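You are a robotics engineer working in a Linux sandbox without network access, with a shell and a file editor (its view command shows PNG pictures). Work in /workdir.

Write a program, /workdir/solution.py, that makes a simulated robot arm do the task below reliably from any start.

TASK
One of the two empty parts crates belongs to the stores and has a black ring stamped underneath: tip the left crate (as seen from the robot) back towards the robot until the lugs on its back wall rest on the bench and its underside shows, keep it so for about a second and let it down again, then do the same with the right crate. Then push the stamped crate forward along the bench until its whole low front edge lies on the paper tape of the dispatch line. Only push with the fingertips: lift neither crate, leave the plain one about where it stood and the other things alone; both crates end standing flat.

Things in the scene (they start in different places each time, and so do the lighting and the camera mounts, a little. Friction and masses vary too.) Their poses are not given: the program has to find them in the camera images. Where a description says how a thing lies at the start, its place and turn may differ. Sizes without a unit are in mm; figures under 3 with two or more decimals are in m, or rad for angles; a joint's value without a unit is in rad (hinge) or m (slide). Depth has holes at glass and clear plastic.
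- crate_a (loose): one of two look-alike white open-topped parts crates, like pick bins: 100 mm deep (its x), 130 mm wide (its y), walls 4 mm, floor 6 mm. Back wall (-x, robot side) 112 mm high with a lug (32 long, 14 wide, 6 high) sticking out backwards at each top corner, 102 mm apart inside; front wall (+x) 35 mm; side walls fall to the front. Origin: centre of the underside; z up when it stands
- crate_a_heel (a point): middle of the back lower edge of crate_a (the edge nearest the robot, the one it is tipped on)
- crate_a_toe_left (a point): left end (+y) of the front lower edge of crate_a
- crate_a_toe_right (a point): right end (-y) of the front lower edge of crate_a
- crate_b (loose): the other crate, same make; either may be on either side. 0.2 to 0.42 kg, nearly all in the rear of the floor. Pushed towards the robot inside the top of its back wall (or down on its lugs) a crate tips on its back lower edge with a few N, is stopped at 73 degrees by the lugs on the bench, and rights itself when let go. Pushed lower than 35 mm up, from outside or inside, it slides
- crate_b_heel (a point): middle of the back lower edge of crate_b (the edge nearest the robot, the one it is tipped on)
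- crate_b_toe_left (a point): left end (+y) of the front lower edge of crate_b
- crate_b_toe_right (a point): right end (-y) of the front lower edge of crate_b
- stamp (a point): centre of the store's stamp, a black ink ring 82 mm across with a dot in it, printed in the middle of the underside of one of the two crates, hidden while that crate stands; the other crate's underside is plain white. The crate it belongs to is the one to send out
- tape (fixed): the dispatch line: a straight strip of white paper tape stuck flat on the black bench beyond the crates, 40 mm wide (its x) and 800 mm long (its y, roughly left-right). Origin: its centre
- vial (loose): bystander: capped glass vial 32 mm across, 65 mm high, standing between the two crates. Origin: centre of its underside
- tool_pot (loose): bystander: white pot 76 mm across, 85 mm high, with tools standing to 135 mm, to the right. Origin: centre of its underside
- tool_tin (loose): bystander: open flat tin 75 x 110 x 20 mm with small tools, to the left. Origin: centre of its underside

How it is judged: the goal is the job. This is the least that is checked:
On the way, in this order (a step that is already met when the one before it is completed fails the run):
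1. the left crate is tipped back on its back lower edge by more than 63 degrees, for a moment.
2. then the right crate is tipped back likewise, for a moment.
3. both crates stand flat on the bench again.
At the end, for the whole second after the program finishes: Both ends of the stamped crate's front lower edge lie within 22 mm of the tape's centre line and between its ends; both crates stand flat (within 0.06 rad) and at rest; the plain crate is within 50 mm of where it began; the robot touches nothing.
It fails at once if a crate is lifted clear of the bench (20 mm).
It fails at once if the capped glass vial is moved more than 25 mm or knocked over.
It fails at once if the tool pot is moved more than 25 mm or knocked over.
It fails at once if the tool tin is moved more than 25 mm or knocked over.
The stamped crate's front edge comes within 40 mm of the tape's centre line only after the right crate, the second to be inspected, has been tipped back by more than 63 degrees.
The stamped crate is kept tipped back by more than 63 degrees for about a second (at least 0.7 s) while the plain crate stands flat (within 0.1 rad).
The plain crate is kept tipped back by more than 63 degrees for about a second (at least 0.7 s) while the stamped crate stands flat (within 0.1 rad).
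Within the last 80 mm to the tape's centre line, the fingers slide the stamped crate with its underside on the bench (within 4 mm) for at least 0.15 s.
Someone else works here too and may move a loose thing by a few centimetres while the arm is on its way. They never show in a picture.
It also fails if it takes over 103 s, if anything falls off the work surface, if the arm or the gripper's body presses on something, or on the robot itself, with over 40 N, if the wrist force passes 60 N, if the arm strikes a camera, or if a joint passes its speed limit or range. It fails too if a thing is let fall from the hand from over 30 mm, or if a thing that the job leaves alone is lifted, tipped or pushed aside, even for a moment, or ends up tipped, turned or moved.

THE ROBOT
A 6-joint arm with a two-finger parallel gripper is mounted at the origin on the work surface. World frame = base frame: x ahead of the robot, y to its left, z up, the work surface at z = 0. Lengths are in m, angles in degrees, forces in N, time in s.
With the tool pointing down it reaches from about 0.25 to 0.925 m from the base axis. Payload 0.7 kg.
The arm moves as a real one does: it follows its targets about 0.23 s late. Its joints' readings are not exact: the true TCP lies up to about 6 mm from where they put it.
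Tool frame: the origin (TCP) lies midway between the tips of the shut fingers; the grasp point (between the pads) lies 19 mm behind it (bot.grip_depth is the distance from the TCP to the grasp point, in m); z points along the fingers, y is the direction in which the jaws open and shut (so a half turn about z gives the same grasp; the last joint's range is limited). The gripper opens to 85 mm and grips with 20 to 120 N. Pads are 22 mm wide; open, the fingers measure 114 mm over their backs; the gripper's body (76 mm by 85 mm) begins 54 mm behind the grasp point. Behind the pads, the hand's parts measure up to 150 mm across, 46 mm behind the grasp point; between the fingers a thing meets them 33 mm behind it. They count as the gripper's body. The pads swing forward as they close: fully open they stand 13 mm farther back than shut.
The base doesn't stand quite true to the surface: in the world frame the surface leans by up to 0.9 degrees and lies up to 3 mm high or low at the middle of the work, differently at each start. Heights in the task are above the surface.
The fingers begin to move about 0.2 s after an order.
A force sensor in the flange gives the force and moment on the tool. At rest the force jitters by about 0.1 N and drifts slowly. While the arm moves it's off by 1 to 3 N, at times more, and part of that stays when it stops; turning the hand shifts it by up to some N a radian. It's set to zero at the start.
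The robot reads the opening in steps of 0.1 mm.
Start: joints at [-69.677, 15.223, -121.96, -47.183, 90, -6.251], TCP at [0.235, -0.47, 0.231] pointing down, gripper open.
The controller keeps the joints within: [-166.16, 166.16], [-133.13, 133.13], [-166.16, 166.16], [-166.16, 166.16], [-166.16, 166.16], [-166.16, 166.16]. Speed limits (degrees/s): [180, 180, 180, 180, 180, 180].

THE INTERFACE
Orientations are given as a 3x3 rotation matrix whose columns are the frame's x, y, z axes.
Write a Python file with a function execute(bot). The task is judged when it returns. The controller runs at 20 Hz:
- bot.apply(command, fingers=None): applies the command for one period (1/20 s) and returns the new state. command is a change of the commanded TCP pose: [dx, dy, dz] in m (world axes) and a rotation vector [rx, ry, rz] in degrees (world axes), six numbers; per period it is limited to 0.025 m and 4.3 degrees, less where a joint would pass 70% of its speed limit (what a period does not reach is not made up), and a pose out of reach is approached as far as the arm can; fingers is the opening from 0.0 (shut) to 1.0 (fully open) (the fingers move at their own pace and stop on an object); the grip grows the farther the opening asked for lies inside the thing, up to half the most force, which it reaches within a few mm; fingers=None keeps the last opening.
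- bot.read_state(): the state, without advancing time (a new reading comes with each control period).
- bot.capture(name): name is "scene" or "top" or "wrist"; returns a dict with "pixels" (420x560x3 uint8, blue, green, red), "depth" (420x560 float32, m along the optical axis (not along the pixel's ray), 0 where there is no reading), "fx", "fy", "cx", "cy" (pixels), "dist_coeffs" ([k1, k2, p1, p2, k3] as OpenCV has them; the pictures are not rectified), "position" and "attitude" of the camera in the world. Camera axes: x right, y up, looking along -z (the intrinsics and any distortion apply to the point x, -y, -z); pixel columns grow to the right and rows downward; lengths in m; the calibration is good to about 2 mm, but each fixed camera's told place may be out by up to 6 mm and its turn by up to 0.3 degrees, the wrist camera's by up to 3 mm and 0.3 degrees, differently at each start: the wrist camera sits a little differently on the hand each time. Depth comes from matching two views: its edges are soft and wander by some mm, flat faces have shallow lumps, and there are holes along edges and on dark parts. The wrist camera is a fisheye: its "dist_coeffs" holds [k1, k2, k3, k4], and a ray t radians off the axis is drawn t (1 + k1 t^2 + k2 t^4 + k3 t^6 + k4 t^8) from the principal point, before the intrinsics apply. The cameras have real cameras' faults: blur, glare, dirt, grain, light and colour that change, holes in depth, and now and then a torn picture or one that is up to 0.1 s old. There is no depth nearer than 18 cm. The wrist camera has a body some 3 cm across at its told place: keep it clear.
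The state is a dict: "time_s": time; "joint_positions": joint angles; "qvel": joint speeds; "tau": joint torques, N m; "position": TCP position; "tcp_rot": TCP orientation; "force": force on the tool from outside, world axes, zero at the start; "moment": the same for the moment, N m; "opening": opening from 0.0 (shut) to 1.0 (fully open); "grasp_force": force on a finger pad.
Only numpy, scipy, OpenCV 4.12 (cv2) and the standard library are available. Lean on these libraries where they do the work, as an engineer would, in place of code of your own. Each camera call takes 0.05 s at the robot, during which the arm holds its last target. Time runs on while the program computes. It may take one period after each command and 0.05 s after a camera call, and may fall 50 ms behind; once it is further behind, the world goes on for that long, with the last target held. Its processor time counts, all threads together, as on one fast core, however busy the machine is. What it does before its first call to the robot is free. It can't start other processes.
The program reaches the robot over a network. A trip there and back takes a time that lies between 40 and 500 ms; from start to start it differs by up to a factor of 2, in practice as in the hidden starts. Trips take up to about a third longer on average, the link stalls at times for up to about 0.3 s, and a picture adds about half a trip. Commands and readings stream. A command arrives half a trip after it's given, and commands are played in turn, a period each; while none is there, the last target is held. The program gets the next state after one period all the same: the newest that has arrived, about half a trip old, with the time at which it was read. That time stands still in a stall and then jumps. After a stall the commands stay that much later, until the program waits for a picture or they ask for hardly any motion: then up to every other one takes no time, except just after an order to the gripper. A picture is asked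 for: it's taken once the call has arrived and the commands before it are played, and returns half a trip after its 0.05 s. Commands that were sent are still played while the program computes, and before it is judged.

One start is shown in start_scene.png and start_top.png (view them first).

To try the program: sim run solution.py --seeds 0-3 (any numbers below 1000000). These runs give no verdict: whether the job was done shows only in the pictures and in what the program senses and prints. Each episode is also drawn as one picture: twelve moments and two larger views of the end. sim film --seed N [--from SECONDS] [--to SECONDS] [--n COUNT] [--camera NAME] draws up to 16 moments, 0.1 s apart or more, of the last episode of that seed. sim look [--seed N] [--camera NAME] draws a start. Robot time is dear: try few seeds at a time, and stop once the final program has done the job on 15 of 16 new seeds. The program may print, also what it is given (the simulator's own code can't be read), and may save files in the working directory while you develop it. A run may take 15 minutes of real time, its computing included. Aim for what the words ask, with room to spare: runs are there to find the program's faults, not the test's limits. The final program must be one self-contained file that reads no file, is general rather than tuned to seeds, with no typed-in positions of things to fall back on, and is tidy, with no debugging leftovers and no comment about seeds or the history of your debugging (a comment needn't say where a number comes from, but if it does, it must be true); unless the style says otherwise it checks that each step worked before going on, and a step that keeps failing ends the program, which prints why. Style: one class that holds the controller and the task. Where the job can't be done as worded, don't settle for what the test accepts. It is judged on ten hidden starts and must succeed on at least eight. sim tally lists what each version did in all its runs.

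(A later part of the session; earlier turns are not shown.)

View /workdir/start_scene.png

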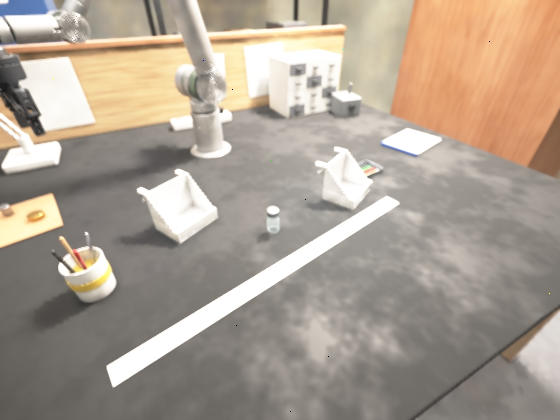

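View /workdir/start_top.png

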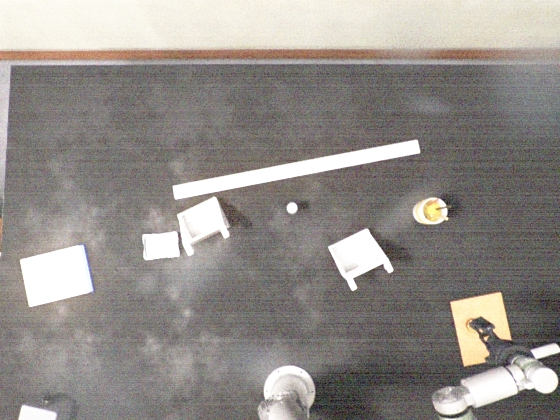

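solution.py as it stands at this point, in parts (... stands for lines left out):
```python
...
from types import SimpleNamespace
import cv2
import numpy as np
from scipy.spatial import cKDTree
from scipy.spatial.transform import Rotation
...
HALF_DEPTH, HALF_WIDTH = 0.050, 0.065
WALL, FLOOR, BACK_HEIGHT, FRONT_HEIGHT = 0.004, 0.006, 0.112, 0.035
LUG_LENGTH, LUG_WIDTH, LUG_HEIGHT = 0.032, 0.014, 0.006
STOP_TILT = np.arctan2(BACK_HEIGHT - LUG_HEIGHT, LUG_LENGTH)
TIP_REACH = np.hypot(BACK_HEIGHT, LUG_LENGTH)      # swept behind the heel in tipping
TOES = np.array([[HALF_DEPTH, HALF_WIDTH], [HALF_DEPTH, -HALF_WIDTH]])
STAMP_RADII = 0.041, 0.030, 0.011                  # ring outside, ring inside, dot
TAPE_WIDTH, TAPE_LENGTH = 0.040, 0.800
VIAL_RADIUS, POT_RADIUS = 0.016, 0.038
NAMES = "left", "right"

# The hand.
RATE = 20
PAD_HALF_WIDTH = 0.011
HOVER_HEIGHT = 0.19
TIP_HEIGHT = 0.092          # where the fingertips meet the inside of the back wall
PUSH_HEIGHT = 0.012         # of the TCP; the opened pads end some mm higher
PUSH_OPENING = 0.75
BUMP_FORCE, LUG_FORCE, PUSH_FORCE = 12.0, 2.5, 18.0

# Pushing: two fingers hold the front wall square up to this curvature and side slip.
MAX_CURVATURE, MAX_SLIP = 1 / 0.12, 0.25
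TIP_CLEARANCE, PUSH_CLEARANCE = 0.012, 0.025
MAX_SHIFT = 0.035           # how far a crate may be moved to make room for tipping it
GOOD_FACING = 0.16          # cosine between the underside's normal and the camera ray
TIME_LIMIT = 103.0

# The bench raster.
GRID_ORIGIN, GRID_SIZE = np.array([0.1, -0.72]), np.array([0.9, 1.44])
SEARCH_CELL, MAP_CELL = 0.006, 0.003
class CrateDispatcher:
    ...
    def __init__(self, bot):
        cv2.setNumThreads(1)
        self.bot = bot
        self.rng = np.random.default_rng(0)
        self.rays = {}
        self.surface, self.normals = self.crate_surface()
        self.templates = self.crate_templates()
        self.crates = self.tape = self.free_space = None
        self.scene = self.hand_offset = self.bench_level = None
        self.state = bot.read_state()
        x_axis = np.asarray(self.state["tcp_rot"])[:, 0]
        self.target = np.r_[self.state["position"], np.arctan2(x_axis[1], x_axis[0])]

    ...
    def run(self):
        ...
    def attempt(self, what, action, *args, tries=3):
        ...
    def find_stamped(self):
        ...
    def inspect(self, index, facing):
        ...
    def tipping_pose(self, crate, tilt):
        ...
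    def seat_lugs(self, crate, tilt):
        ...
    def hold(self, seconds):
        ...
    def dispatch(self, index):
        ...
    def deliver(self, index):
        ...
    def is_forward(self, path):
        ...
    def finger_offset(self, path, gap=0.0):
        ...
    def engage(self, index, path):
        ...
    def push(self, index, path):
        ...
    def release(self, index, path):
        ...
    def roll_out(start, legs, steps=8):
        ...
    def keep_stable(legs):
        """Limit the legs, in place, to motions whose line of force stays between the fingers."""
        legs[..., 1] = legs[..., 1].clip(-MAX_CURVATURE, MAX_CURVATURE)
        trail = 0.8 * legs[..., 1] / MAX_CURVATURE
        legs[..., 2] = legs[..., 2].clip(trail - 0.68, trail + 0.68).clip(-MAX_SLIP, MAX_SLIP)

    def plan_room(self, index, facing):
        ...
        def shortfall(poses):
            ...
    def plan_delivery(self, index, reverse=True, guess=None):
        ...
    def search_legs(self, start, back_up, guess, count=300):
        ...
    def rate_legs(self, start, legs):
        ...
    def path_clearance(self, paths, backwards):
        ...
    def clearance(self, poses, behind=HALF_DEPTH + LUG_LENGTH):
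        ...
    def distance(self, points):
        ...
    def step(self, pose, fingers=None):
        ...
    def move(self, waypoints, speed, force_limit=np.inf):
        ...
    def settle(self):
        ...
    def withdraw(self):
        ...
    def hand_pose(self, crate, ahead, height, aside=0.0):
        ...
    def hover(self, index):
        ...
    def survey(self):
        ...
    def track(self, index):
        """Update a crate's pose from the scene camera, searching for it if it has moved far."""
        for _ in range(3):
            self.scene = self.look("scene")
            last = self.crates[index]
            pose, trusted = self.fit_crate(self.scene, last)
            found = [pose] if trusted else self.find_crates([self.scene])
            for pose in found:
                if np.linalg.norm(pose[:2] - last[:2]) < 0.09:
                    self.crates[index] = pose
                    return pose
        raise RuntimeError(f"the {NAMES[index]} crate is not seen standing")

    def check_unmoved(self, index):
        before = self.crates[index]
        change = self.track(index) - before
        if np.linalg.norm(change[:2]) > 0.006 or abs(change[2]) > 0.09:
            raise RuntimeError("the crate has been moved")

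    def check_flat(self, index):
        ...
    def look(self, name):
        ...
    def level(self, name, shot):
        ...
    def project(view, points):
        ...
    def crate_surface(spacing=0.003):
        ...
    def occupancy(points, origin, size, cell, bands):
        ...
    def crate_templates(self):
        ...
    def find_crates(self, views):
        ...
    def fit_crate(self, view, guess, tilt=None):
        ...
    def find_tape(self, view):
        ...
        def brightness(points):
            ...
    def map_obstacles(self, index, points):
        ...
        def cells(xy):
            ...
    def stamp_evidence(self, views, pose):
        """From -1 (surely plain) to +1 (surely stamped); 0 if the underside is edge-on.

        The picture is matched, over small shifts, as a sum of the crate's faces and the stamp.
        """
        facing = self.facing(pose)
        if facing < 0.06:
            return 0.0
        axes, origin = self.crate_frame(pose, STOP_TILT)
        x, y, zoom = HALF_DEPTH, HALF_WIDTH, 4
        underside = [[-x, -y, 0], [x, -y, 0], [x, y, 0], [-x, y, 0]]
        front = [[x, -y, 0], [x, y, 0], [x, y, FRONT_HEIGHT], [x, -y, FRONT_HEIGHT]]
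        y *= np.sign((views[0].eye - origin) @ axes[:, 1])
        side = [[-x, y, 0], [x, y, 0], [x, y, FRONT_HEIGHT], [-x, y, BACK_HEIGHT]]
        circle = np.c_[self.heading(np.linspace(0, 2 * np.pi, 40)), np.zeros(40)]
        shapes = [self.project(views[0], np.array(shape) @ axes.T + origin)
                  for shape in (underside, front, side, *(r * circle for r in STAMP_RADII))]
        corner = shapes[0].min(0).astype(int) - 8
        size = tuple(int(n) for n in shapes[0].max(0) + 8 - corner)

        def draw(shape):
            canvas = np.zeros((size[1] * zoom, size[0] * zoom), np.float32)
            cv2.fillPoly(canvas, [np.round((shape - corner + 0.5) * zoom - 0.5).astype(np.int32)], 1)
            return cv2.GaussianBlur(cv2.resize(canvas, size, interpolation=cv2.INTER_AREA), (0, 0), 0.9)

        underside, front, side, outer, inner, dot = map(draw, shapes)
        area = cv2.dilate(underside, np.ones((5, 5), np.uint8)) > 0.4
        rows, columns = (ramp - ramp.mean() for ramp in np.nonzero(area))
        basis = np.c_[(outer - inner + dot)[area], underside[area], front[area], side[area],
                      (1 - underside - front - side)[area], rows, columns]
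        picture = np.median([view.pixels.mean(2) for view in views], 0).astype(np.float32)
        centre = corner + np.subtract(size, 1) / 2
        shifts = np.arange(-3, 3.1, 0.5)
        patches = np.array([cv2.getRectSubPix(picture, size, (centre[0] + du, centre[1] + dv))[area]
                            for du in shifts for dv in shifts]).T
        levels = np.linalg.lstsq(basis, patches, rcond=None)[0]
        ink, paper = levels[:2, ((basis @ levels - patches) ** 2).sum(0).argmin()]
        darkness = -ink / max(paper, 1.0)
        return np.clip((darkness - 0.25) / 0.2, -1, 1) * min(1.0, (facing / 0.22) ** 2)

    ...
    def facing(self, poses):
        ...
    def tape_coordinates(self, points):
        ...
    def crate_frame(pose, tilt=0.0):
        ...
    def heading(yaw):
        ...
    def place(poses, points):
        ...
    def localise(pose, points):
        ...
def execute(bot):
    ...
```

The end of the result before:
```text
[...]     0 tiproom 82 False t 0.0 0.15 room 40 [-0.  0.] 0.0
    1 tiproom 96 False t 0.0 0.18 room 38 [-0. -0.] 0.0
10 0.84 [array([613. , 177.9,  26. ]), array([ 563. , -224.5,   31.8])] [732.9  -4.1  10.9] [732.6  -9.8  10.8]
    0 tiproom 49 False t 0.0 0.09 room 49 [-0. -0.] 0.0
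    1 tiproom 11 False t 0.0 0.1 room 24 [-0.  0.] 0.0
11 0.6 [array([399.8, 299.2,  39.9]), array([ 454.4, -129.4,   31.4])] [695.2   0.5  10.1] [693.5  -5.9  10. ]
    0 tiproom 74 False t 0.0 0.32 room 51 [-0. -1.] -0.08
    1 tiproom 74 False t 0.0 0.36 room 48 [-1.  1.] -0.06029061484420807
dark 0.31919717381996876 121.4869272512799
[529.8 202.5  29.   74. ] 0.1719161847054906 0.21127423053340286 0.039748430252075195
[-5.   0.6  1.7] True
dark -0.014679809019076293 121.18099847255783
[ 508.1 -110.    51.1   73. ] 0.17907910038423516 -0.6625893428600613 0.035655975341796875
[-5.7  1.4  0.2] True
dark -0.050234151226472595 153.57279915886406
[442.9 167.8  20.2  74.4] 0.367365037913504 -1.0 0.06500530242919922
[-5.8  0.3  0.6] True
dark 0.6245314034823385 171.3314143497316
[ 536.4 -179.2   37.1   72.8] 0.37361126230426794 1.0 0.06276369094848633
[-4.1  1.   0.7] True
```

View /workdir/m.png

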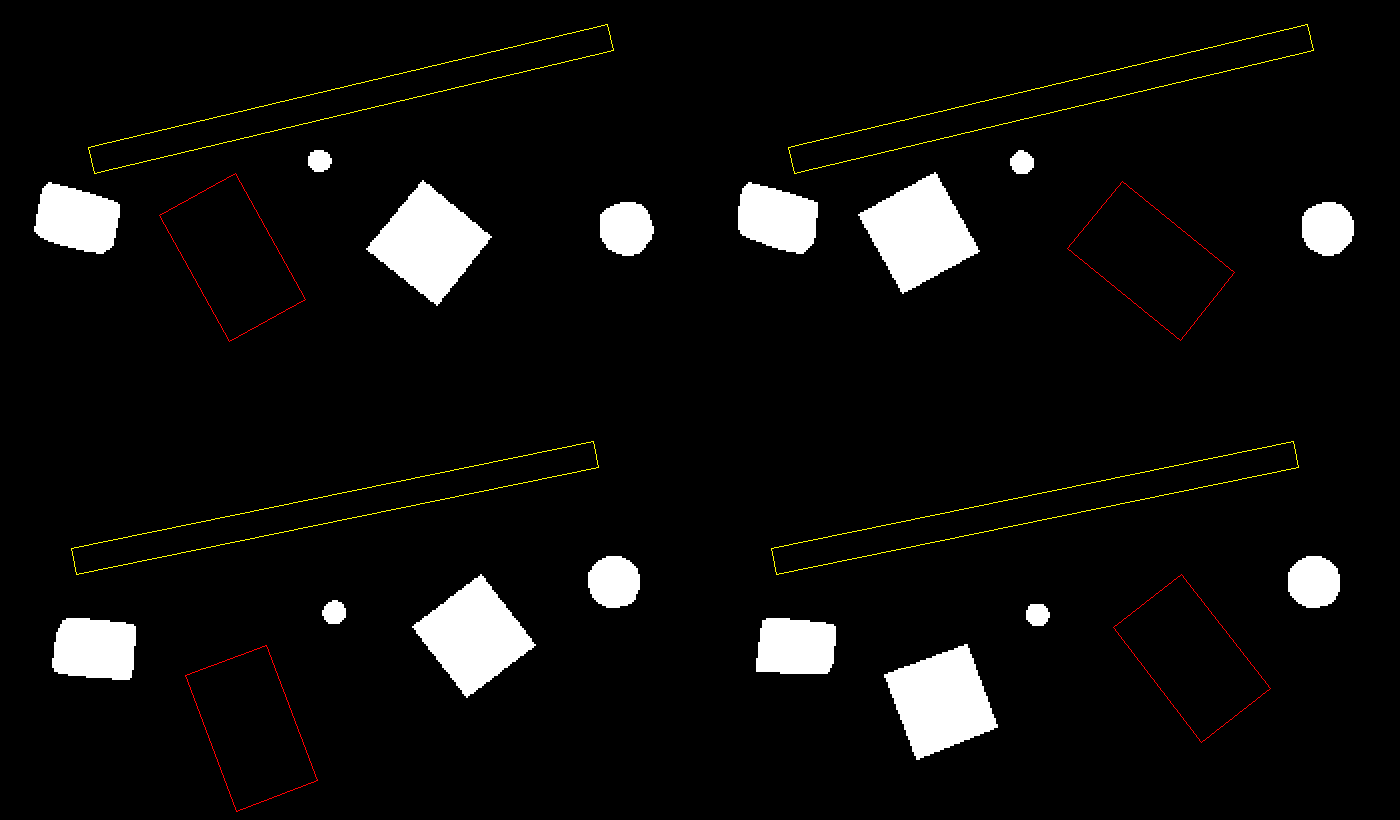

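```bash
cd /workdir; sed -i 's|(darkness - 0.25) / 0.2,|(darkness - 0.17) / 0.14,|' solution.py
cat > wrap.txt <<'E'

import pickle
_f=lambda x: np.r_[x[:2]*1000,np.degrees(x[2:])].round(1)
class Rec:
    def __init__(s,b): s.b=b; s.caps=[]; s.log=[]; s.read_state=b.read_state
    def apply(s,c,f=None):
        r=s.b.apply(c,f); s.log.append(r); return r
    def capture(s,n):
        c=s.b.capture(n); c['name']=n; c['t']=s.b.read_state()['time_s']; s.caps.append(c); return c
class Dbg(CrateDispatcher):
    maps=[]
    def hover(s,i):
        super().hover(i); s.maps.append((s.free_space,list(s.crates),s.tape,i))
        print(' t',round(s.state['time_s'],1),'hover',i,_f(s.crates[i]),'off',(s.hand_offset*1000).round(1),'room',round(s.clearance(s.crates[i])*1000),round(s.clearance(s.crates[i],.167)*1000))
    def push(s,i,path):
        n=len(s.bot.log); super().push(i,path); F=np.array([l['force'] for l in s.bot.log[n:]])
        print(' t',round(s.state['time_s'],1),'push',_f(path[-1]-path[0]),'err',_f(s.crates[i]-path[-1]),'room',round(s.clearance(s.crates[i])*1000),'F',np.ptp(F,axis=0).round(1))
    def hold(s,t):
        a=s.state['force'][2]; r=super().hold(t); print(' t',round(s.state['time_s'],1),'hold Fz',round(a,1),round(s.state['force'][2],1),'z',round(s.target[2]*1000-1000*(s.bench_level+s.scene.plane[:2]@s.target[:2]),1)); return r
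def execute(bot):
    r=Rec(bot); d=Dbg(r)
    try: d.run()
    finally: pickle.dump((r.log,r.caps,d.maps),open(f'data/r_{int(r.caps[0]["position"][0]*1e4)}.pkl','wb')); print('file',int(r.caps[0]["position"][0]*1e4))
E
cat solution.py wrap.txt > dbg.py; sim run dbg.py --seeds 0-3
```

```text
seed 0: stopped at 62.86 s: the program stopped with an error, or used up its computing time (62.86 s, 2.78 s of it while the program computed)
  peaks (forces smoothed over 0.04 s; joint_speed as a share of its limit): {'wrist_N': 14.41, 'joint_speed': 0.24}
  printed:
    Traceback (most recent call last):
      File "/workdir/dbg.py", line 768, in execute
        finally: pickle.dump((r.log,r.caps,d.maps),open(f'data/r_{int(r.caps[0]["position"][0]*1e4)}.pkl','wb')); print('file',int(r.caps[0]["position"][0]*1e4))
                 ~~~~~~~~~~~^^^^^^^^^^^^^^^^^^^^^^^^^^^^^^^^^^^^^^^^^^^^^^^^^^^^^^^^^^^^^^^^^^^^^^^^^^^^^^^^^^^^
    OSError: [Errno 27] File too large
     t 4.1 hover 0 [539.6 157.9  17.4] off [-3.5 -0.3] room 69 68
     t 14.7 hold Fz 4.8 9.8 z 29.8
    The left crate tipped 73 degrees, stamp evidence -0.85
     t 21.4 hover 1 [ 494.2 -234.1   33.8] off [-1.4  2.7] room 61 61
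     t 32.3 hold Fz 5.4 13.3 z 29.6
    The right crate tipped 74 degrees, stamp evidence +1.00
    The right crate is the stamped one
     t 37.6 hover 1 [ 493.9 -234.1   33.2] off [-1.4  2.5] room 61 63
    Trouble pushing the stamped crate: the right crate is not seen standing
     t 46.5 hover 1 [ 493.  -234.2   34. ] off [-0.9  2.5] room 62 63
    Trouble pushing the stamped crate: the right crate is not seen standing
     t 55.1 hover 1 [ 492.8 -233.7   35. ] off [-1.4  2.2] room 61 61
    Trouble pushing the stamped crate: the right crate is not seen standing
    Stopped: pushing the stamped crate failed 3 times
seed 1: stopped at 71.49 s: the program stopped with an error, or used up its computing time (71.49 s, 2.73 s of it while the program computed)
  peaks (forces smoothed over 0.04 s; joint_speed as a share of its limit): {'wrist_N': 34.18, 'joint_speed': 0.28}
  printed:
    Traceback (most recent call last):
      File "/workdir/dbg.py", line 768, in execute
        finally: pickle.dump((r.log,r.caps,d.maps),open(f'data/r_{int(r.caps[0]["position"][0]*1e4)}.pkl','wb')); print('file',int(r.caps[0]["position"][0]*1e4))
                 ~~~~~~~~~~~^^^^^^^^^^^^^^^^^^^^^^^^^^^^^^^^^^^^^^^^^^^^^^^^^^^^^^^^^^^^^^^^^^^^^^^^^^^^^^^^^^^^
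    OSError: [Errno 27] File too large
     t 3.8 hover 0 [616.9  55.5  23. ] off [-8.9  3.4] room 28 15
     t 13.3 hold Fz 5.6 9.6 z 32.6
    The left crate tipped 73 degrees, stamp evidence -1.00
     t 19.3 hover 1 [ 554.4 -139.6   42. ] off [-9.4  2.6] room 26 26
     t 28.9 hold Fz 5.6 12.0 z 32.6
    The right crate tipped 73 degrees, stamp evidence +1.00
    The right crate is the stamped one
     t 34.0 hover 1 [ 554.1 -140.    41.2] off [-9.3  2.7] room 26 26
     t 43.6 push [-68.  -29.5 -31.9] err [-7.6 -6.9  2.8] room 83 F [3.9 3.9 1.8]
     t 47.3 hover 1 [ 479.2 -177.1   11.6] off [-8.2  5.3] room 83 83
    Trouble pushing the stamped crate: the right crate is not seen standing
     t 55.5 hover 1 [ 478.1 -175.8   13.8] off [-8.  5.] room 82 82
    Trouble pushing the stamped crate: the right crate is not seen standing
     t 64.1 hover 1 [ 477.4 -175.    16.2] off [-8.6  4.5] room 81 81
    Trouble pushing the stamped crate: the right crate is not seen standing
    Stopped: pushing the stamped crate failed 3 times
seed 2: stopped at 68.56 s: the program stopped with an error, or used up its computing time (68.56 s, 2.8 s of it while the program computed)
  peaks (forces smoothed over 0.04 s; joint_speed as a share of its limit): {'wrist_N': 13.65, 'joint_speed': 0.22}; upsets: ['crate_a was moved 19 mm at 23.3 s']
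  printed:
    Traceback (most recent call last):
      File "/workdir/dbg.py", line 768, in execute
        finally: pickle.dump((r.log,r.caps,d.maps),open(f'data/r_{int(r.caps[0]["position"][0]*1e4)}.pkl','wb')); print('file',int(r.caps[0]["position"][0]*1e4))
                 ~~~~~~~~~~~^^^^^^^^^^^^^^^^^^^^^^^^^^^^^^^^^^^^^^^^^^^^^^^^^^^^^^^^^^^^^^^^^^^^^^^^^^^^^^^^^^^^
    OSError: [Errno 27] File too large
     t 4.4 hover 0 [569.1 280.   34.6] off [-6.2 -5. ] room 36 35
     t 14.8 hold Fz 4.2 8.4 z 29.5
    The left crate tipped 73 degrees, stamp evidence +0.00
     t 22.0 hover 1 [ 417.3 -233.1   19.2] off [-4.4 -2. ] room 86 86
    Trouble tipping the right crate: the crate has been moved
     t 27.7 hover 1 [ 433.6 -241.7   19.9] off [-4.1 -2.5] room 67 67
     t 38.8 hold Fz 5.0 9.6 z 29.3
    The right crate tipped 73 degrees, stamp evidence +1.00
    The right crate is the stamped one
     t 44.0 hover 1 [ 431.9 -242.    19.2] off [-4.9 -2.6] room 70 70
    Trouble pushing the stamped crate: the right crate is not seen standing
     t 52.4 hover 1 [ 431.4 -242.2   19.8] off [-4.4 -2.4] room 70 70
    Trouble pushing the stamped crate: the right crate is not seen standing
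     t 60.8 hover 1 [ 431.3 -242.1   19.6] off [-4.7 -2.6] room 70 70
    Trouble pushing the stamped crate: the right crate is not seen standing
    Stopped: pushing the stamped crate failed 3 times
seed 3: stopped at 67.45 s: the program stopped with an error, or used up its computing time (67.45 s, 2.51 s of it while the program computed)
  peaks (forces smoothed over 0.04 s; joint_speed as a share of its limit): {'wrist_N': 13.47, 'joint_speed': 0.22}; upsets: ['crate_a was moved 25 mm at 22.1 s']
  printed:
    Traceback (most recent call last):
      File "/workdir/dbg.py", line 768, in execute
        finally: pickle.dump((r.log,r.caps,d.maps),open(f'data/r_{int(r.caps[0]["position"][0]*1e4)}.pkl','wb')); print('file',int(r.caps[0]["position"][0]*1e4))
                 ~~~~~~~~~~~^^^^^^^^^^^^^^^^^^^^^^^^^^^^^^^^^^^^^^^^^^^^^^^^^^^^^^^^^^^^^^^^^^^^^^^^^^^^^^^^^^^^
    OSError: [Errno 27] File too large
     t 4.5 hover 0 [540.9 275.2  38.8] off [-4.3 -0.6] room 39 40
     t 16.1 hold Fz 4.3 12.1 z 27.1
    The left crate tipped 73 degrees, stamp evidence +0.00
     t 24.6 hover 1 [ 571.2 -211.6   18.7] off [-4.8  2.3] room 21 15
     t 36.1 hold Fz 5.6 10.8 z 27.4
    The right crate tipped 74 degrees, stamp evidence +1.00
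    The right crate is the stamped one
     t 41.5 hover 1 [ 570.3 -211.6   19.1] off [-4.8  2.4] room 24 15
    Trouble pushing the stamped crate: the right crate is not seen standing
     t 50.6 hover 1 [ 570.6 -211.9   19.2] off [-4.8  2.7] room 21 15
    Trouble pushing the stamped crate: the right crate is not seen standing
     t 59.5 hover 1 [ 570.4 -211.6   18.8] off [-4.8  2.2] room 22 13
    Trouble pushing the stamped crate: the right crate is not seen standing
    Stopped: pushing the stamped crate failed 3 times
seed 0 drawn, picture: /workdir/pics/film_18_0.png
seed 1 drawn, picture: /workdir/pics/film_18_1.png
seed 2 drawn, picture: /workdir/pics/film_18_2.png
seed 3 drawn, picture: /workdir/pics/film_18_3.png
4 run
```

```bash
cd /workdir; ls -l data/r_*; rm data/r_*; sim film --seed 1 --from 36 --to 54 --n 16; sim film --seed 1 --from 48.5 --to 53 --n 8 --camera wrist
```

```text
-rw-r--r-- 1 agent agent 67108864 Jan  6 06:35 data/r_10765.pkl
-rw-r--r-- 1 agent agent 67108864 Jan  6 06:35 data/r_10851.pkl
-rw-r--r-- 1 agent agent 67108864 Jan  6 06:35 data/r_10873.pkl
-rw-r--r-- 1 agent agent 67108864 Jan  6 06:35 data/r_10944.pkl
picture: /workdir/pics/part_0_1.png
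picture: /workdir/pics/part_1_1.png
```

View /workdir/pics/part_0_1.png

View /workdir/pics/part_1_1.png

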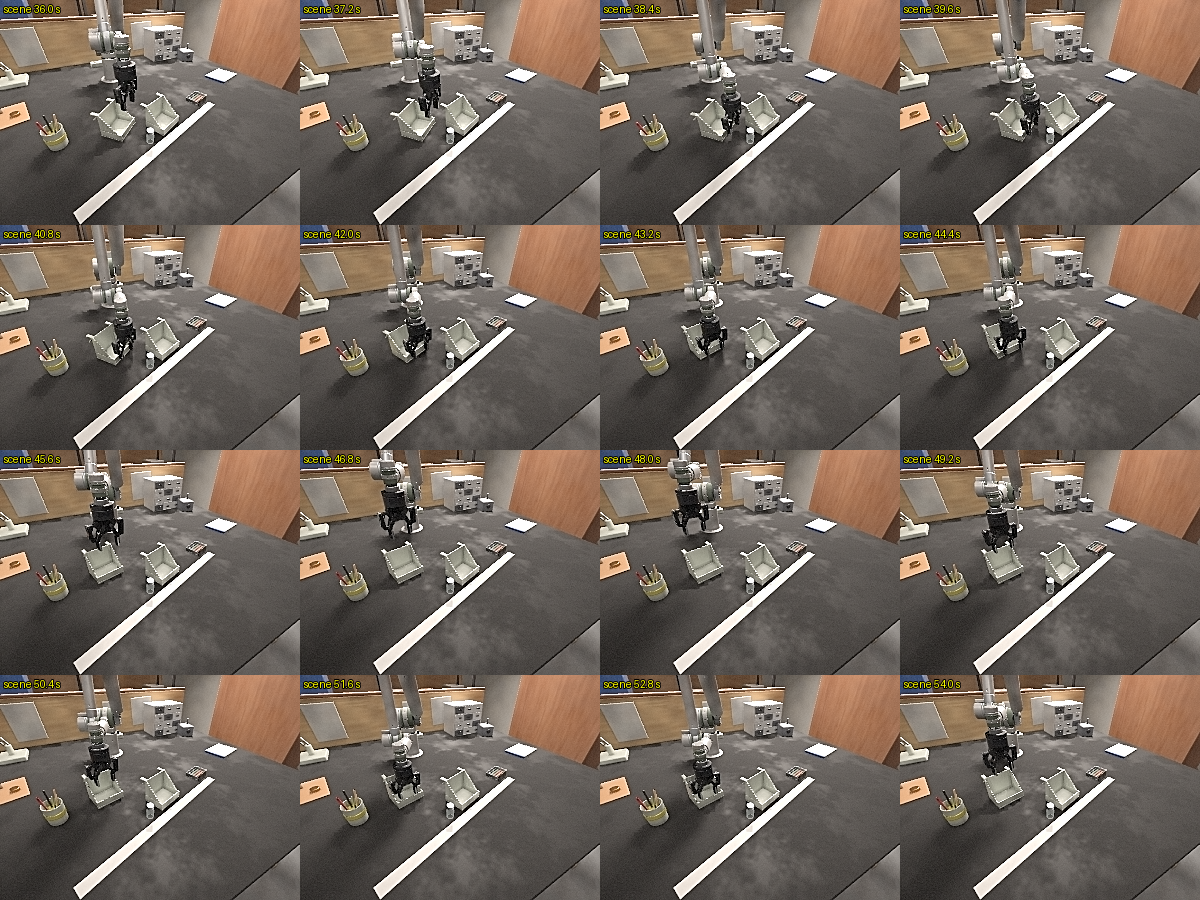

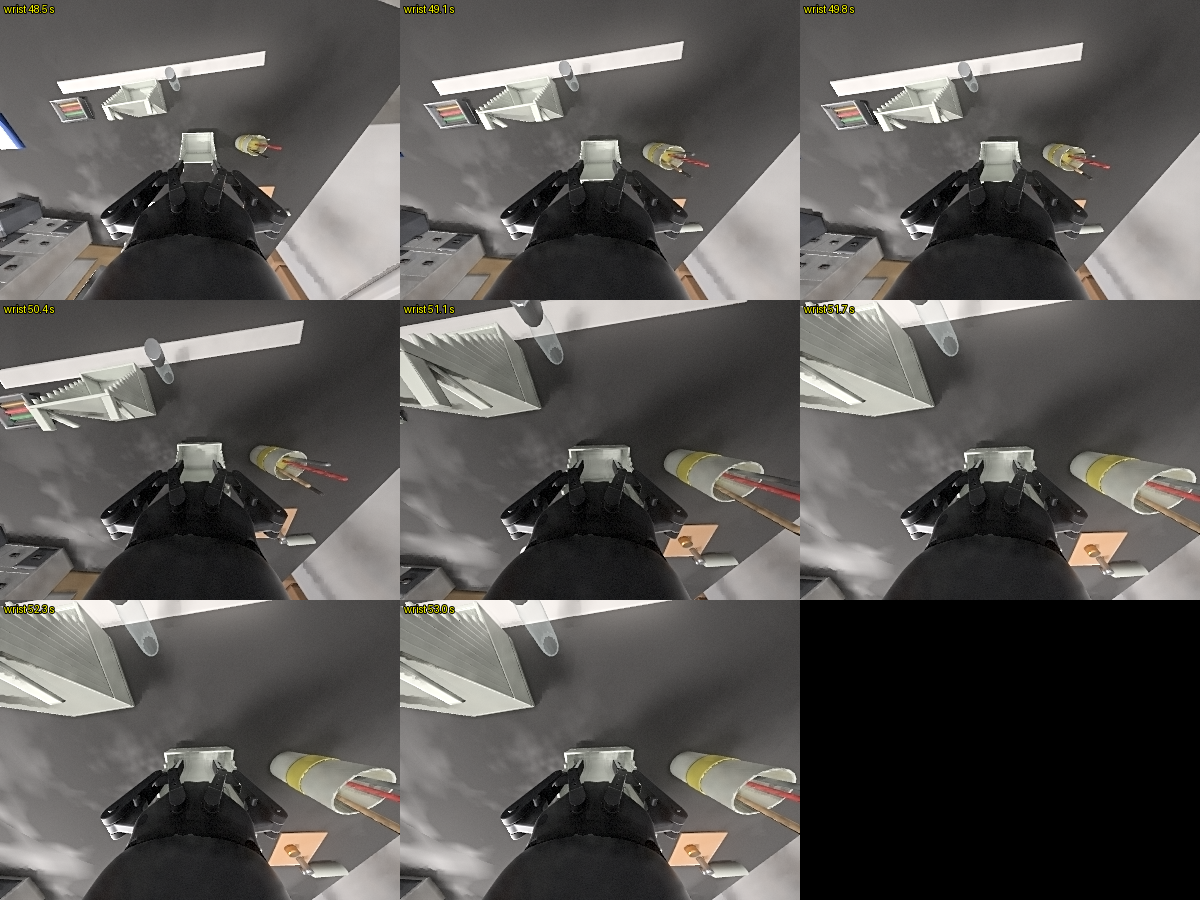

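```bash
cd /workdir; cat > ed.py <<'E'
s=open('solution.py').read()
def rep(a,b):
    global s
    assert s.count(a)==1,a
    s=s.replace(a,b)
rep('''PUSH_HEIGHT = 0.012         # of the TCP; the opened pads end some mm higher
PUSH_OPENING = 0.75
''','''PUSH_HEIGHT = 0.018         # of the TCP; the opened pads end some mm higher
PUSH_OPENING = 0.6          # any wider and the knuckles reach over the side walls
''')
rep('gap=0.015','gap=0.011')
rep('1 / 0.12, 0.25','1 / 0.13, 0.25')
rep('trail - 0.68, trail + 0.68','trail - 0.65, trail + 0.65')
rep('''            self.scene = self.look("scene")
            last =''','''            self.scene = self.look("scene")
            self.scene.points = self.without_hand(self.scene.points)
            last =''')
rep('''    def check_unmoved(self''','''    def without_hand(self, points):
        """Drop the depth points that may lie on the hand, except those down at a front wall."""
        hand = np.r_[self.target[:2] - self.hand_offset, self.target[3]]
        x, y = np.abs(self.localise(hand, points[:, :2]).T)
        above = points[:, 2] - self.target[2]
        on_hand = (x < np.where(above > 0.055, 0.05, 0.025)) & (y < 0.075) & (above > -0.01)
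        return points[~on_hand | (points[:, 2] < FRONT_HEIGHT)]

    def check_unmoved(self''')
rep('''        self.crates = self.tape = self.free_space = None
        self.scene = self.hand_offset = self.bench_level = None
''','''        self.crates = self.origins = self.tape = self.free_space = self.scene = None
        self.hand_offset, self.bench_level = np.zeros(2), 0.0
''')
open('solution.py','w').write(s)
s=open('wrap.txt').read()
a=s.index('    finally:')
s=s[:a]+'''    finally:
        k=int(r.caps[0]["position"][0]*1e5); print('file',k)
        F=np.array([l['force'] for l in r.log]); j=np.linalg.norm(F[10:]-F[:-10],axis=1); print('force jumps',sorted({round(r.log[i+10]['time_s']) for i in np.flatnonzero(j>7)}))
        pickle.dump((r.log,d.maps),open(f'data/r_{k}_log.pkl','wb'))
        for i in range(0,len(r.caps),35): pickle.dump(r.caps[i:i+35],open(f'data/r_{k}_c{i//35}.pkl','wb'))
'''
open('wrap.txt','w').write(s)
E
python3 ed.py; df -h . | tail -1; cat solution.py wrap.txt > dbg.py; sim run dbg.py --seeds 0-1;  sim run dbg.py --seeds 6
```

```text
/dev/vda        252G  2.5G   79G   3% /
seed 0: ran (57.64 s, 0.89 s of it while the program computed)
  peaks (forces smoothed over 0.04 s; joint_speed as a share of its limit): {'wrist_N': 14.25, 'joint_speed': 0.24}
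  printed:
     t 4.1 hover 0 [540.5 157.1  17.8] off [-4.3  0.4] room 68 66
     t 14.7 hold Fz 4.1 9.2 z 29.8
    The left crate tipped 73 degrees, stamp evidence -0.95
     t 21.3 hover 1 [ 494.2 -233.8   33.2] off [-1.3  2.4] room 61 63
     t 32.3 hold Fz 5.8 13.2 z 29.6
    The right crate tipped 75 degrees, stamp evidence +1.00
    The right crate is the stamped one
     t 37.7 hover 1 [ 494.  -234.1   33.4] off [-1.3  2.8] room 61 61
     t 45.4 push [ 54.9  24.4 -10.4] err [-3.6 -0.4 -1.1] room 69 F [4.6 2.7 3.3]
     t 48.3 push [ 56.7  19.5 -11.5] err [-1.5  1.  -0.2] room 91 F [2.3 3.  1.8]
     t 50.7 push [59.4  8.2 -2.1] err [-0.5 -1.  -0.8] room 106 F [1.6 1.4 1.6]
     t 52.1 push [20.4  3.1  1.3] err [ 0.2  0.5 -0.6] room 110 F [2.1 1.  2.1]
     t 53.3 push [14.5  2.3  1.6] err [-0.1 -0.2 -0.8] room 118 F [1.4 0.8 3.2]
    Its toes are [ 0. -1.] mm past the tape's centre line
    Done
    file 107658
    force jumps [14, 15, 16, 32, 33, 54]
seed 1: ran (67.19 s, 0.9 s of it while the program computed)
  peaks (forces smoothed over 0.04 s; joint_speed as a share of its limit): {'wrist_N': 11.79, 'joint_speed': 0.28}
  printed:
     t 3.7 hover 0 [616.4  56.   23.5] off [-8.3  2.7] room 28 15
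     t 13.5 hold Fz 5.0 9.0 z 32.4
    The left crate tipped 73 degrees, stamp evidence -1.00
     t 19.6 hover 1 [ 554.3 -139.7   41.9] off [-9.2  2.7] room 26 26
     t 29.0 hold Fz 4.6 10.9 z 32.7
    The right crate tipped 74 degrees, stamp evidence +1.00
    The right crate is the stamped one
     t 34.1 hover 1 [ 554.2 -139.9   41.5] off [-9.4  2.7] room 26 26
     t 42.9 push [-56.  -34.9 -22.6] err [-4.9 -5.6  1.1] room 80 F [3.8 3.9 1.9]
     t 46.4 hover 1 [ 493.8 -180.1   19.4] off [-8.9  4.7] room 80 80
     t 53.9 push [ 59.6   8.4 -12. ] err [-6.8  0.7 -0.5] room 69 F [4.9 2.1 5. ]
     t 56.5 push [60.1 -3.2 -8.3] err [-1.7  0.7 -0.9] room 52 F [1.1 1.4 1.9]
     t 59.0 push [59.9 -3.4  5.8] err [-0.7 -0.5 -0.7] room 45 F [2.2 1.5 2.6]
     t 61.5 push [46.3  6.5 11.5] err [-0.   0.3 -0.6] room 41 F [1.8 1.3 2.3]
     t 62.9 push [14.6  3.4  4.2] err [ 0.2  0.6 -0.4] room 41 F [1.  0.8 1.5]
    Its toes are [2. 0.] mm past the tape's centre line
    Done
    file 108519
    force jumps [13, 14, 28, 29, 30]
seed 0 drawn, picture: /workdir/pics/film_20_0.png
seed 1 drawn, picture: /workdir/pics/film_20_1.png
2 run
seed 6: ran (58.45 s, 0.67 s of it while the program computed)
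  peaks (forces smoothed over 0.04 s; joint_speed as a share of its limit): {'wrist_N': 16.43, 'joint_speed': 0.28}
  printed:
     t 4.3 hover 0 [529.9 204.6  30.4] off [-4.9  0.4] room 60 60
     t 16.5 hold Fz 4.8 16.2 z 25.4
    The left crate tipped 73 degrees, stamp evidence +0.58
     t 23.3 hover 1 [ 510.6 -106.8   50.9] off [-5.6  1.4] room 118 114
     t 35.4 hold Fz 6.0 14.4 z 25.2
    The right crate tipped 73 degrees, stamp evidence -0.65
    The left crate is the stamped one
     t 42.1 hover 0 [526.7 203.   30.4] off [-4.8 -0.3] room 64 64
     t 50.6 push [ 54.6  24.3 -13.3] err [-2.2  2.  -1.2] room 56 F [3.4 2.8 4.7]
     t 52.3 push [14.7  3.7 -2.4] err [-1.2 -0.1 -2. ] room 55 F [2.8 2.1 4.2]
     t 54.0 push [15.9  3.3  0.9] err [-1.  1. -1.] room 54 F [1.2 1.2 1.9]
    Its toes are [ 1. -1.] mm past the tape's centre line
    Done
    file 108359
    force jumps [16, 17, 18, 35, 36]
seed 6 drawn, picture: /workdir/pics/film_21_6.png
1 run
```

View /workdir/pics/film_20_1.png

```bash
cd /workdir; cat > t5.py <<'E'
import pickle,numpy as np,sys
np.set_printoptions(precision=1,suppress=True,linewidth=150)
log,_=pickle.load(open(f'data/r_{sys.argv[1]}_log.pkl','rb'))
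for l in log[::2]:
    if float(sys.argv[2])<l['time_s']<float(sys.argv[3]): print(round(l['time_s'],2),l['position']*1000,l['force'])
E
python3 t5.py 107658 51.5 56;echo; python3 t5.py 108359 12 19
```

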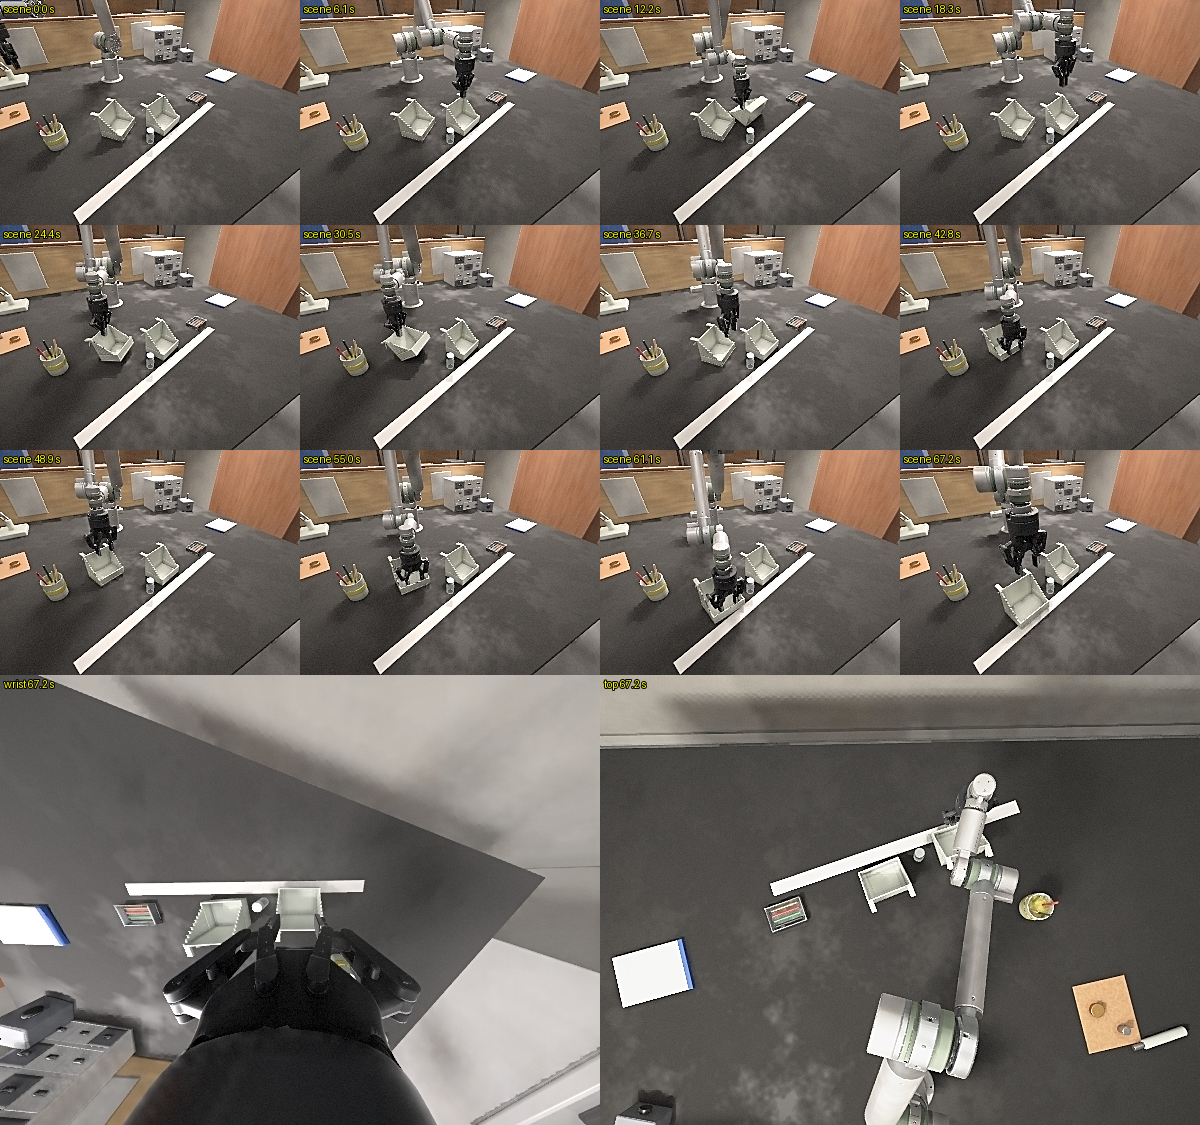

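```text
51.58 [ 701.7 -173.7   14.3] [-9.7 -3.5 -1. ]
51.65 [ 704.4 -173.1   14.3] [-10.2  -3.9  -0.7]
51.76 [ 708.3 -172.3   14.3] [-10.5  -4.   -0.4]
51.88 [ 712.1 -171.6   14.2] [-11.   -3.9  -0.1]
51.95 [ 714.  -171.2   14.2] [-11.1  -4.2  -0.2]
52.08 [ 715.9 -170.8   14.2] [-11.2  -4.    0.1]
52.41 [ 716.8 -170.7   14.2] [-11.5  -4.2   0.3]
52.51 [ 716.9 -170.7   14.2] [-11.4  -4.4   0.3]
52.62 [ 716.9 -170.6   14.2] [-11.7  -4.3   0.4]
52.72 [ 717.2 -170.6   14.2] [-11.3  -4.4  -0. ]
52.8 [ 718.1 -170.5   14.2] [-11.6  -4.3   0.7]
52.91 [ 720.7 -170.    14.2] [-11.8  -4.8   1.5]
53.0 [ 723.5 -169.3   14.2] [-12.1  -4.1   2.2]
53.11 [ 726.9 -168.5   14.2] [-12.8  -4.3   2.9]
53.21 [ 729.3 -167.9   14.1] [-12.1  -4.9   3.2]
53.3 [ 730.5 -167.7   14.1] [-12.5  -4.7   3.1]
53.64 [ 731.3 -167.5   14.1] [-13.5  -4.6   3.6]
53.74 [ 731.4 -167.5   14.1] [-13.5  -4.6   3.9]
53.84 [ 731.4 -167.5   14.1] [-13.4  -4.5   3.8]
53.94 [ 731.4 -167.5   14.1] [-13.4  -4.7   3.8]
54.04 [ 731.2 -167.4   14. ] [-9.1 -5.   1.4]
54.14 [ 728.4 -166.3   11.9] [-7.9 -4.3  0.3]
54.24 [ 725.4 -165.3   10.2] [-8.4 -3.7  0.1]
54.34 [ 724.5 -165.    12.2] [-8.5 -3.6 -0.7]
54.42 [ 725.  -165.3   17.3] [-7.3 -3.2 -0.3]
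54.54 [ 724.4 -166.5   29.4] [-7.9 -3.8 -0.8]
54.62 [ 724.3 -167.4   42. ] [-8.  -4.5  0. ]
54.73 [ 723.8 -167.9   58.4] [-8.8 -3.3 -0.1]
54.83 [ 722.3 -167.8   76. ] [-7.9 -3.8 -0.6]
54.92 [ 721.2 -167.5   90.9] [-8.3 -3.7 -1.1]
55.04 [ 721.3 -167.5  111.4] [-9.  -3.5 -0.7]
55.12 [ 721.3 -167.5  126.1] [-7.9 -4.3 -0.4]
55.23 [ 721.3 -167.5  145.2] [-8.3 -4.  -0.6]
55.34 [ 721.5 -167.6  163.4] [-7.8 -4.5  0.2]
55.44 [ 721.9 -167.7  177. ] [-8.  -3.7  0.3]
55.51 [ 722.5 -167.9  183. ] [-7.9 -4.   0.8]
55.63 [ 722.8 -168.1  187.8] [-8.2 -4.  -0.2]

12.12 [418.9 142.4  41.1] [-6.3 -2.6  1. ]
12.22 [418.7 142.4  40.8] [-6.3 -2.7  0.9]
12.22 [418.7 142.4  40.7] [-6.2 -2.6  1. ]
12.41 [418.5 142.2  40.1] [-6.3 -2.8  1.3]
12.52 [418.3 142.1  39.8] [-6.2 -2.9  1.2]
12.62 [418.3 142.1  39.6] [-5.9 -3.2  1.4]
12.7 [418.2 142.1  39.4] [-6.1 -2.9  1.1]
12.8 [418.1 142.   39.1] [-6.2 -2.9  1. ]
12.91 [418.  141.9  38.7] [-6.  -2.7  0.7]
12.99 [417.9 141.9  38.5] [-5.9 -2.6  0.7]
13.12 [417.7 141.8  38. ] [-5.9 -3.   0.6]
13.17 [417.7 141.7  37.8] [-5.7 -2.6  0.6]
13.32 [417.5 141.6  37.3] [-5.7 -3.   0.5]
13.4 [417.4 141.6  37. ] [-5.8 -2.8  0.4]
13.52 [417.2 141.5  36.6] [-5.8 -2.7  0.4]
13.62 [417.1 141.4  36.2] [-6.  -2.9  0.7]
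13.68 [417.  141.4  36. ] [-6.  -3.2  0.7]
13.82 [416.9 141.3  35.5] [-6.  -2.7  1. ]
13.92 [416.8 141.2  35.1] [-6.1 -3.   0.6]
13.98 [416.7 141.2  34.9] [-6.  -2.8  0.6]
14.11 [416.6 141.1  34.4] [-6.2 -2.7  0.7]
14.22 [416.4 141.   34. ] [-6.1 -2.5  0.8]
14.32 [416.3 141.   33.7] [-6.  -2.6  0.6]
14.41 [416.2 140.9  33.4] [-6.1 -2.4  0.6]
14.52 [416.1 140.8  33. ] [-6.  -2.5  0.8]
14.59 [416.  140.8  32.7] [-6.  -2.4  0.9]
14.59 [416.  140.8  32.7] [-6.  -2.4  0.9]
14.59 [416.  140.8  32.7] [-6.  -2.4  0.9]
14.89 [415.7 140.6  31.6] [-6.2 -2.5  1.1]
15.02 [415.6 140.5  31.2] [-6.1 -2.4  1. ]
15.1 [415.6 140.5  30.9] [-6.  -2.4  1.1]
15.21 [415.5 140.5  30.7] [-6.5 -2.8  2.9]
15.28 [415.5 140.5  30.6] [-7.1 -2.5  4.8]
16.18 [415.6 140.4  30.1] [-10.2  -2.4  16.1]
16.56 [415.6 140.4  30.1] [-10.1  -2.4  16.1]
16.68 [415.6 140.4  30.1] [-10.3  -2.4  16.1]
16.78 [415.6 140.4  30.1] [-10.1  -2.5  16. ]
16.88 [415.6 140.4  30.1] [-10.2  -2.3  16. ]
16.98 [415.5 140.4  30. ] [-7.7 -1.9 15.9]
17.05 [415.  140.3  30.5] [-1.5 -1.   5. ]
17.05 [415.  140.3  30.5] [-1.5 -1.   5. ]
17.27 [416.6 140.6  38.5] [-6.5 -2.1  0.4]
17.38 [420.  141.3  43.9] [-6.  -1.8  0.7]
17.43 [420.8 141.6  45.4] [-6.1 -1.9 -0. ]
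17.57 [423.4 143.8  50.5] [-5.5 -3.1 -0.3]
17.69 [426.7 146.2  56.1] [-5.8 -2.7 -0.2]
17.77 [429.3 148.   60.2] [-5.  -2.8  0.4]
17.88 [432.8 150.4  65.1] [-4.6 -2.5  0.4]
17.98 [436.  152.4  69. ] [-5.5 -2.6 -0.1]
18.07 [439.5 154.5  72.7] [-5.1 -2.2  0.3]
18.18 [444.1 157.2  77. ] [-4.6 -2.2  0.3]
18.27 [448.  159.5  80.1] [-5.2 -2.2 -0.3]
18.38 [452.7 162.3  83.4] [-5.2 -2.2 -0.5]
18.48 [457.3 165.   86.1] [-5.  -2.5 -0.5]
18.57 [461.6 167.5  88.3] [-5.  -2.  -0.8]
18.66 [465.6 169.8  90. ] [-4.9 -2.1 -0.6]
18.78 [471.7 173.5  92.1] [-4.8 -2.1 -0.2]
18.88 [476.4 176.2  93.5] [-5.6 -2.4 -1.2]
18.98 [482.2 179.5  95.5] [-5.2 -2.1 -0.5]
```

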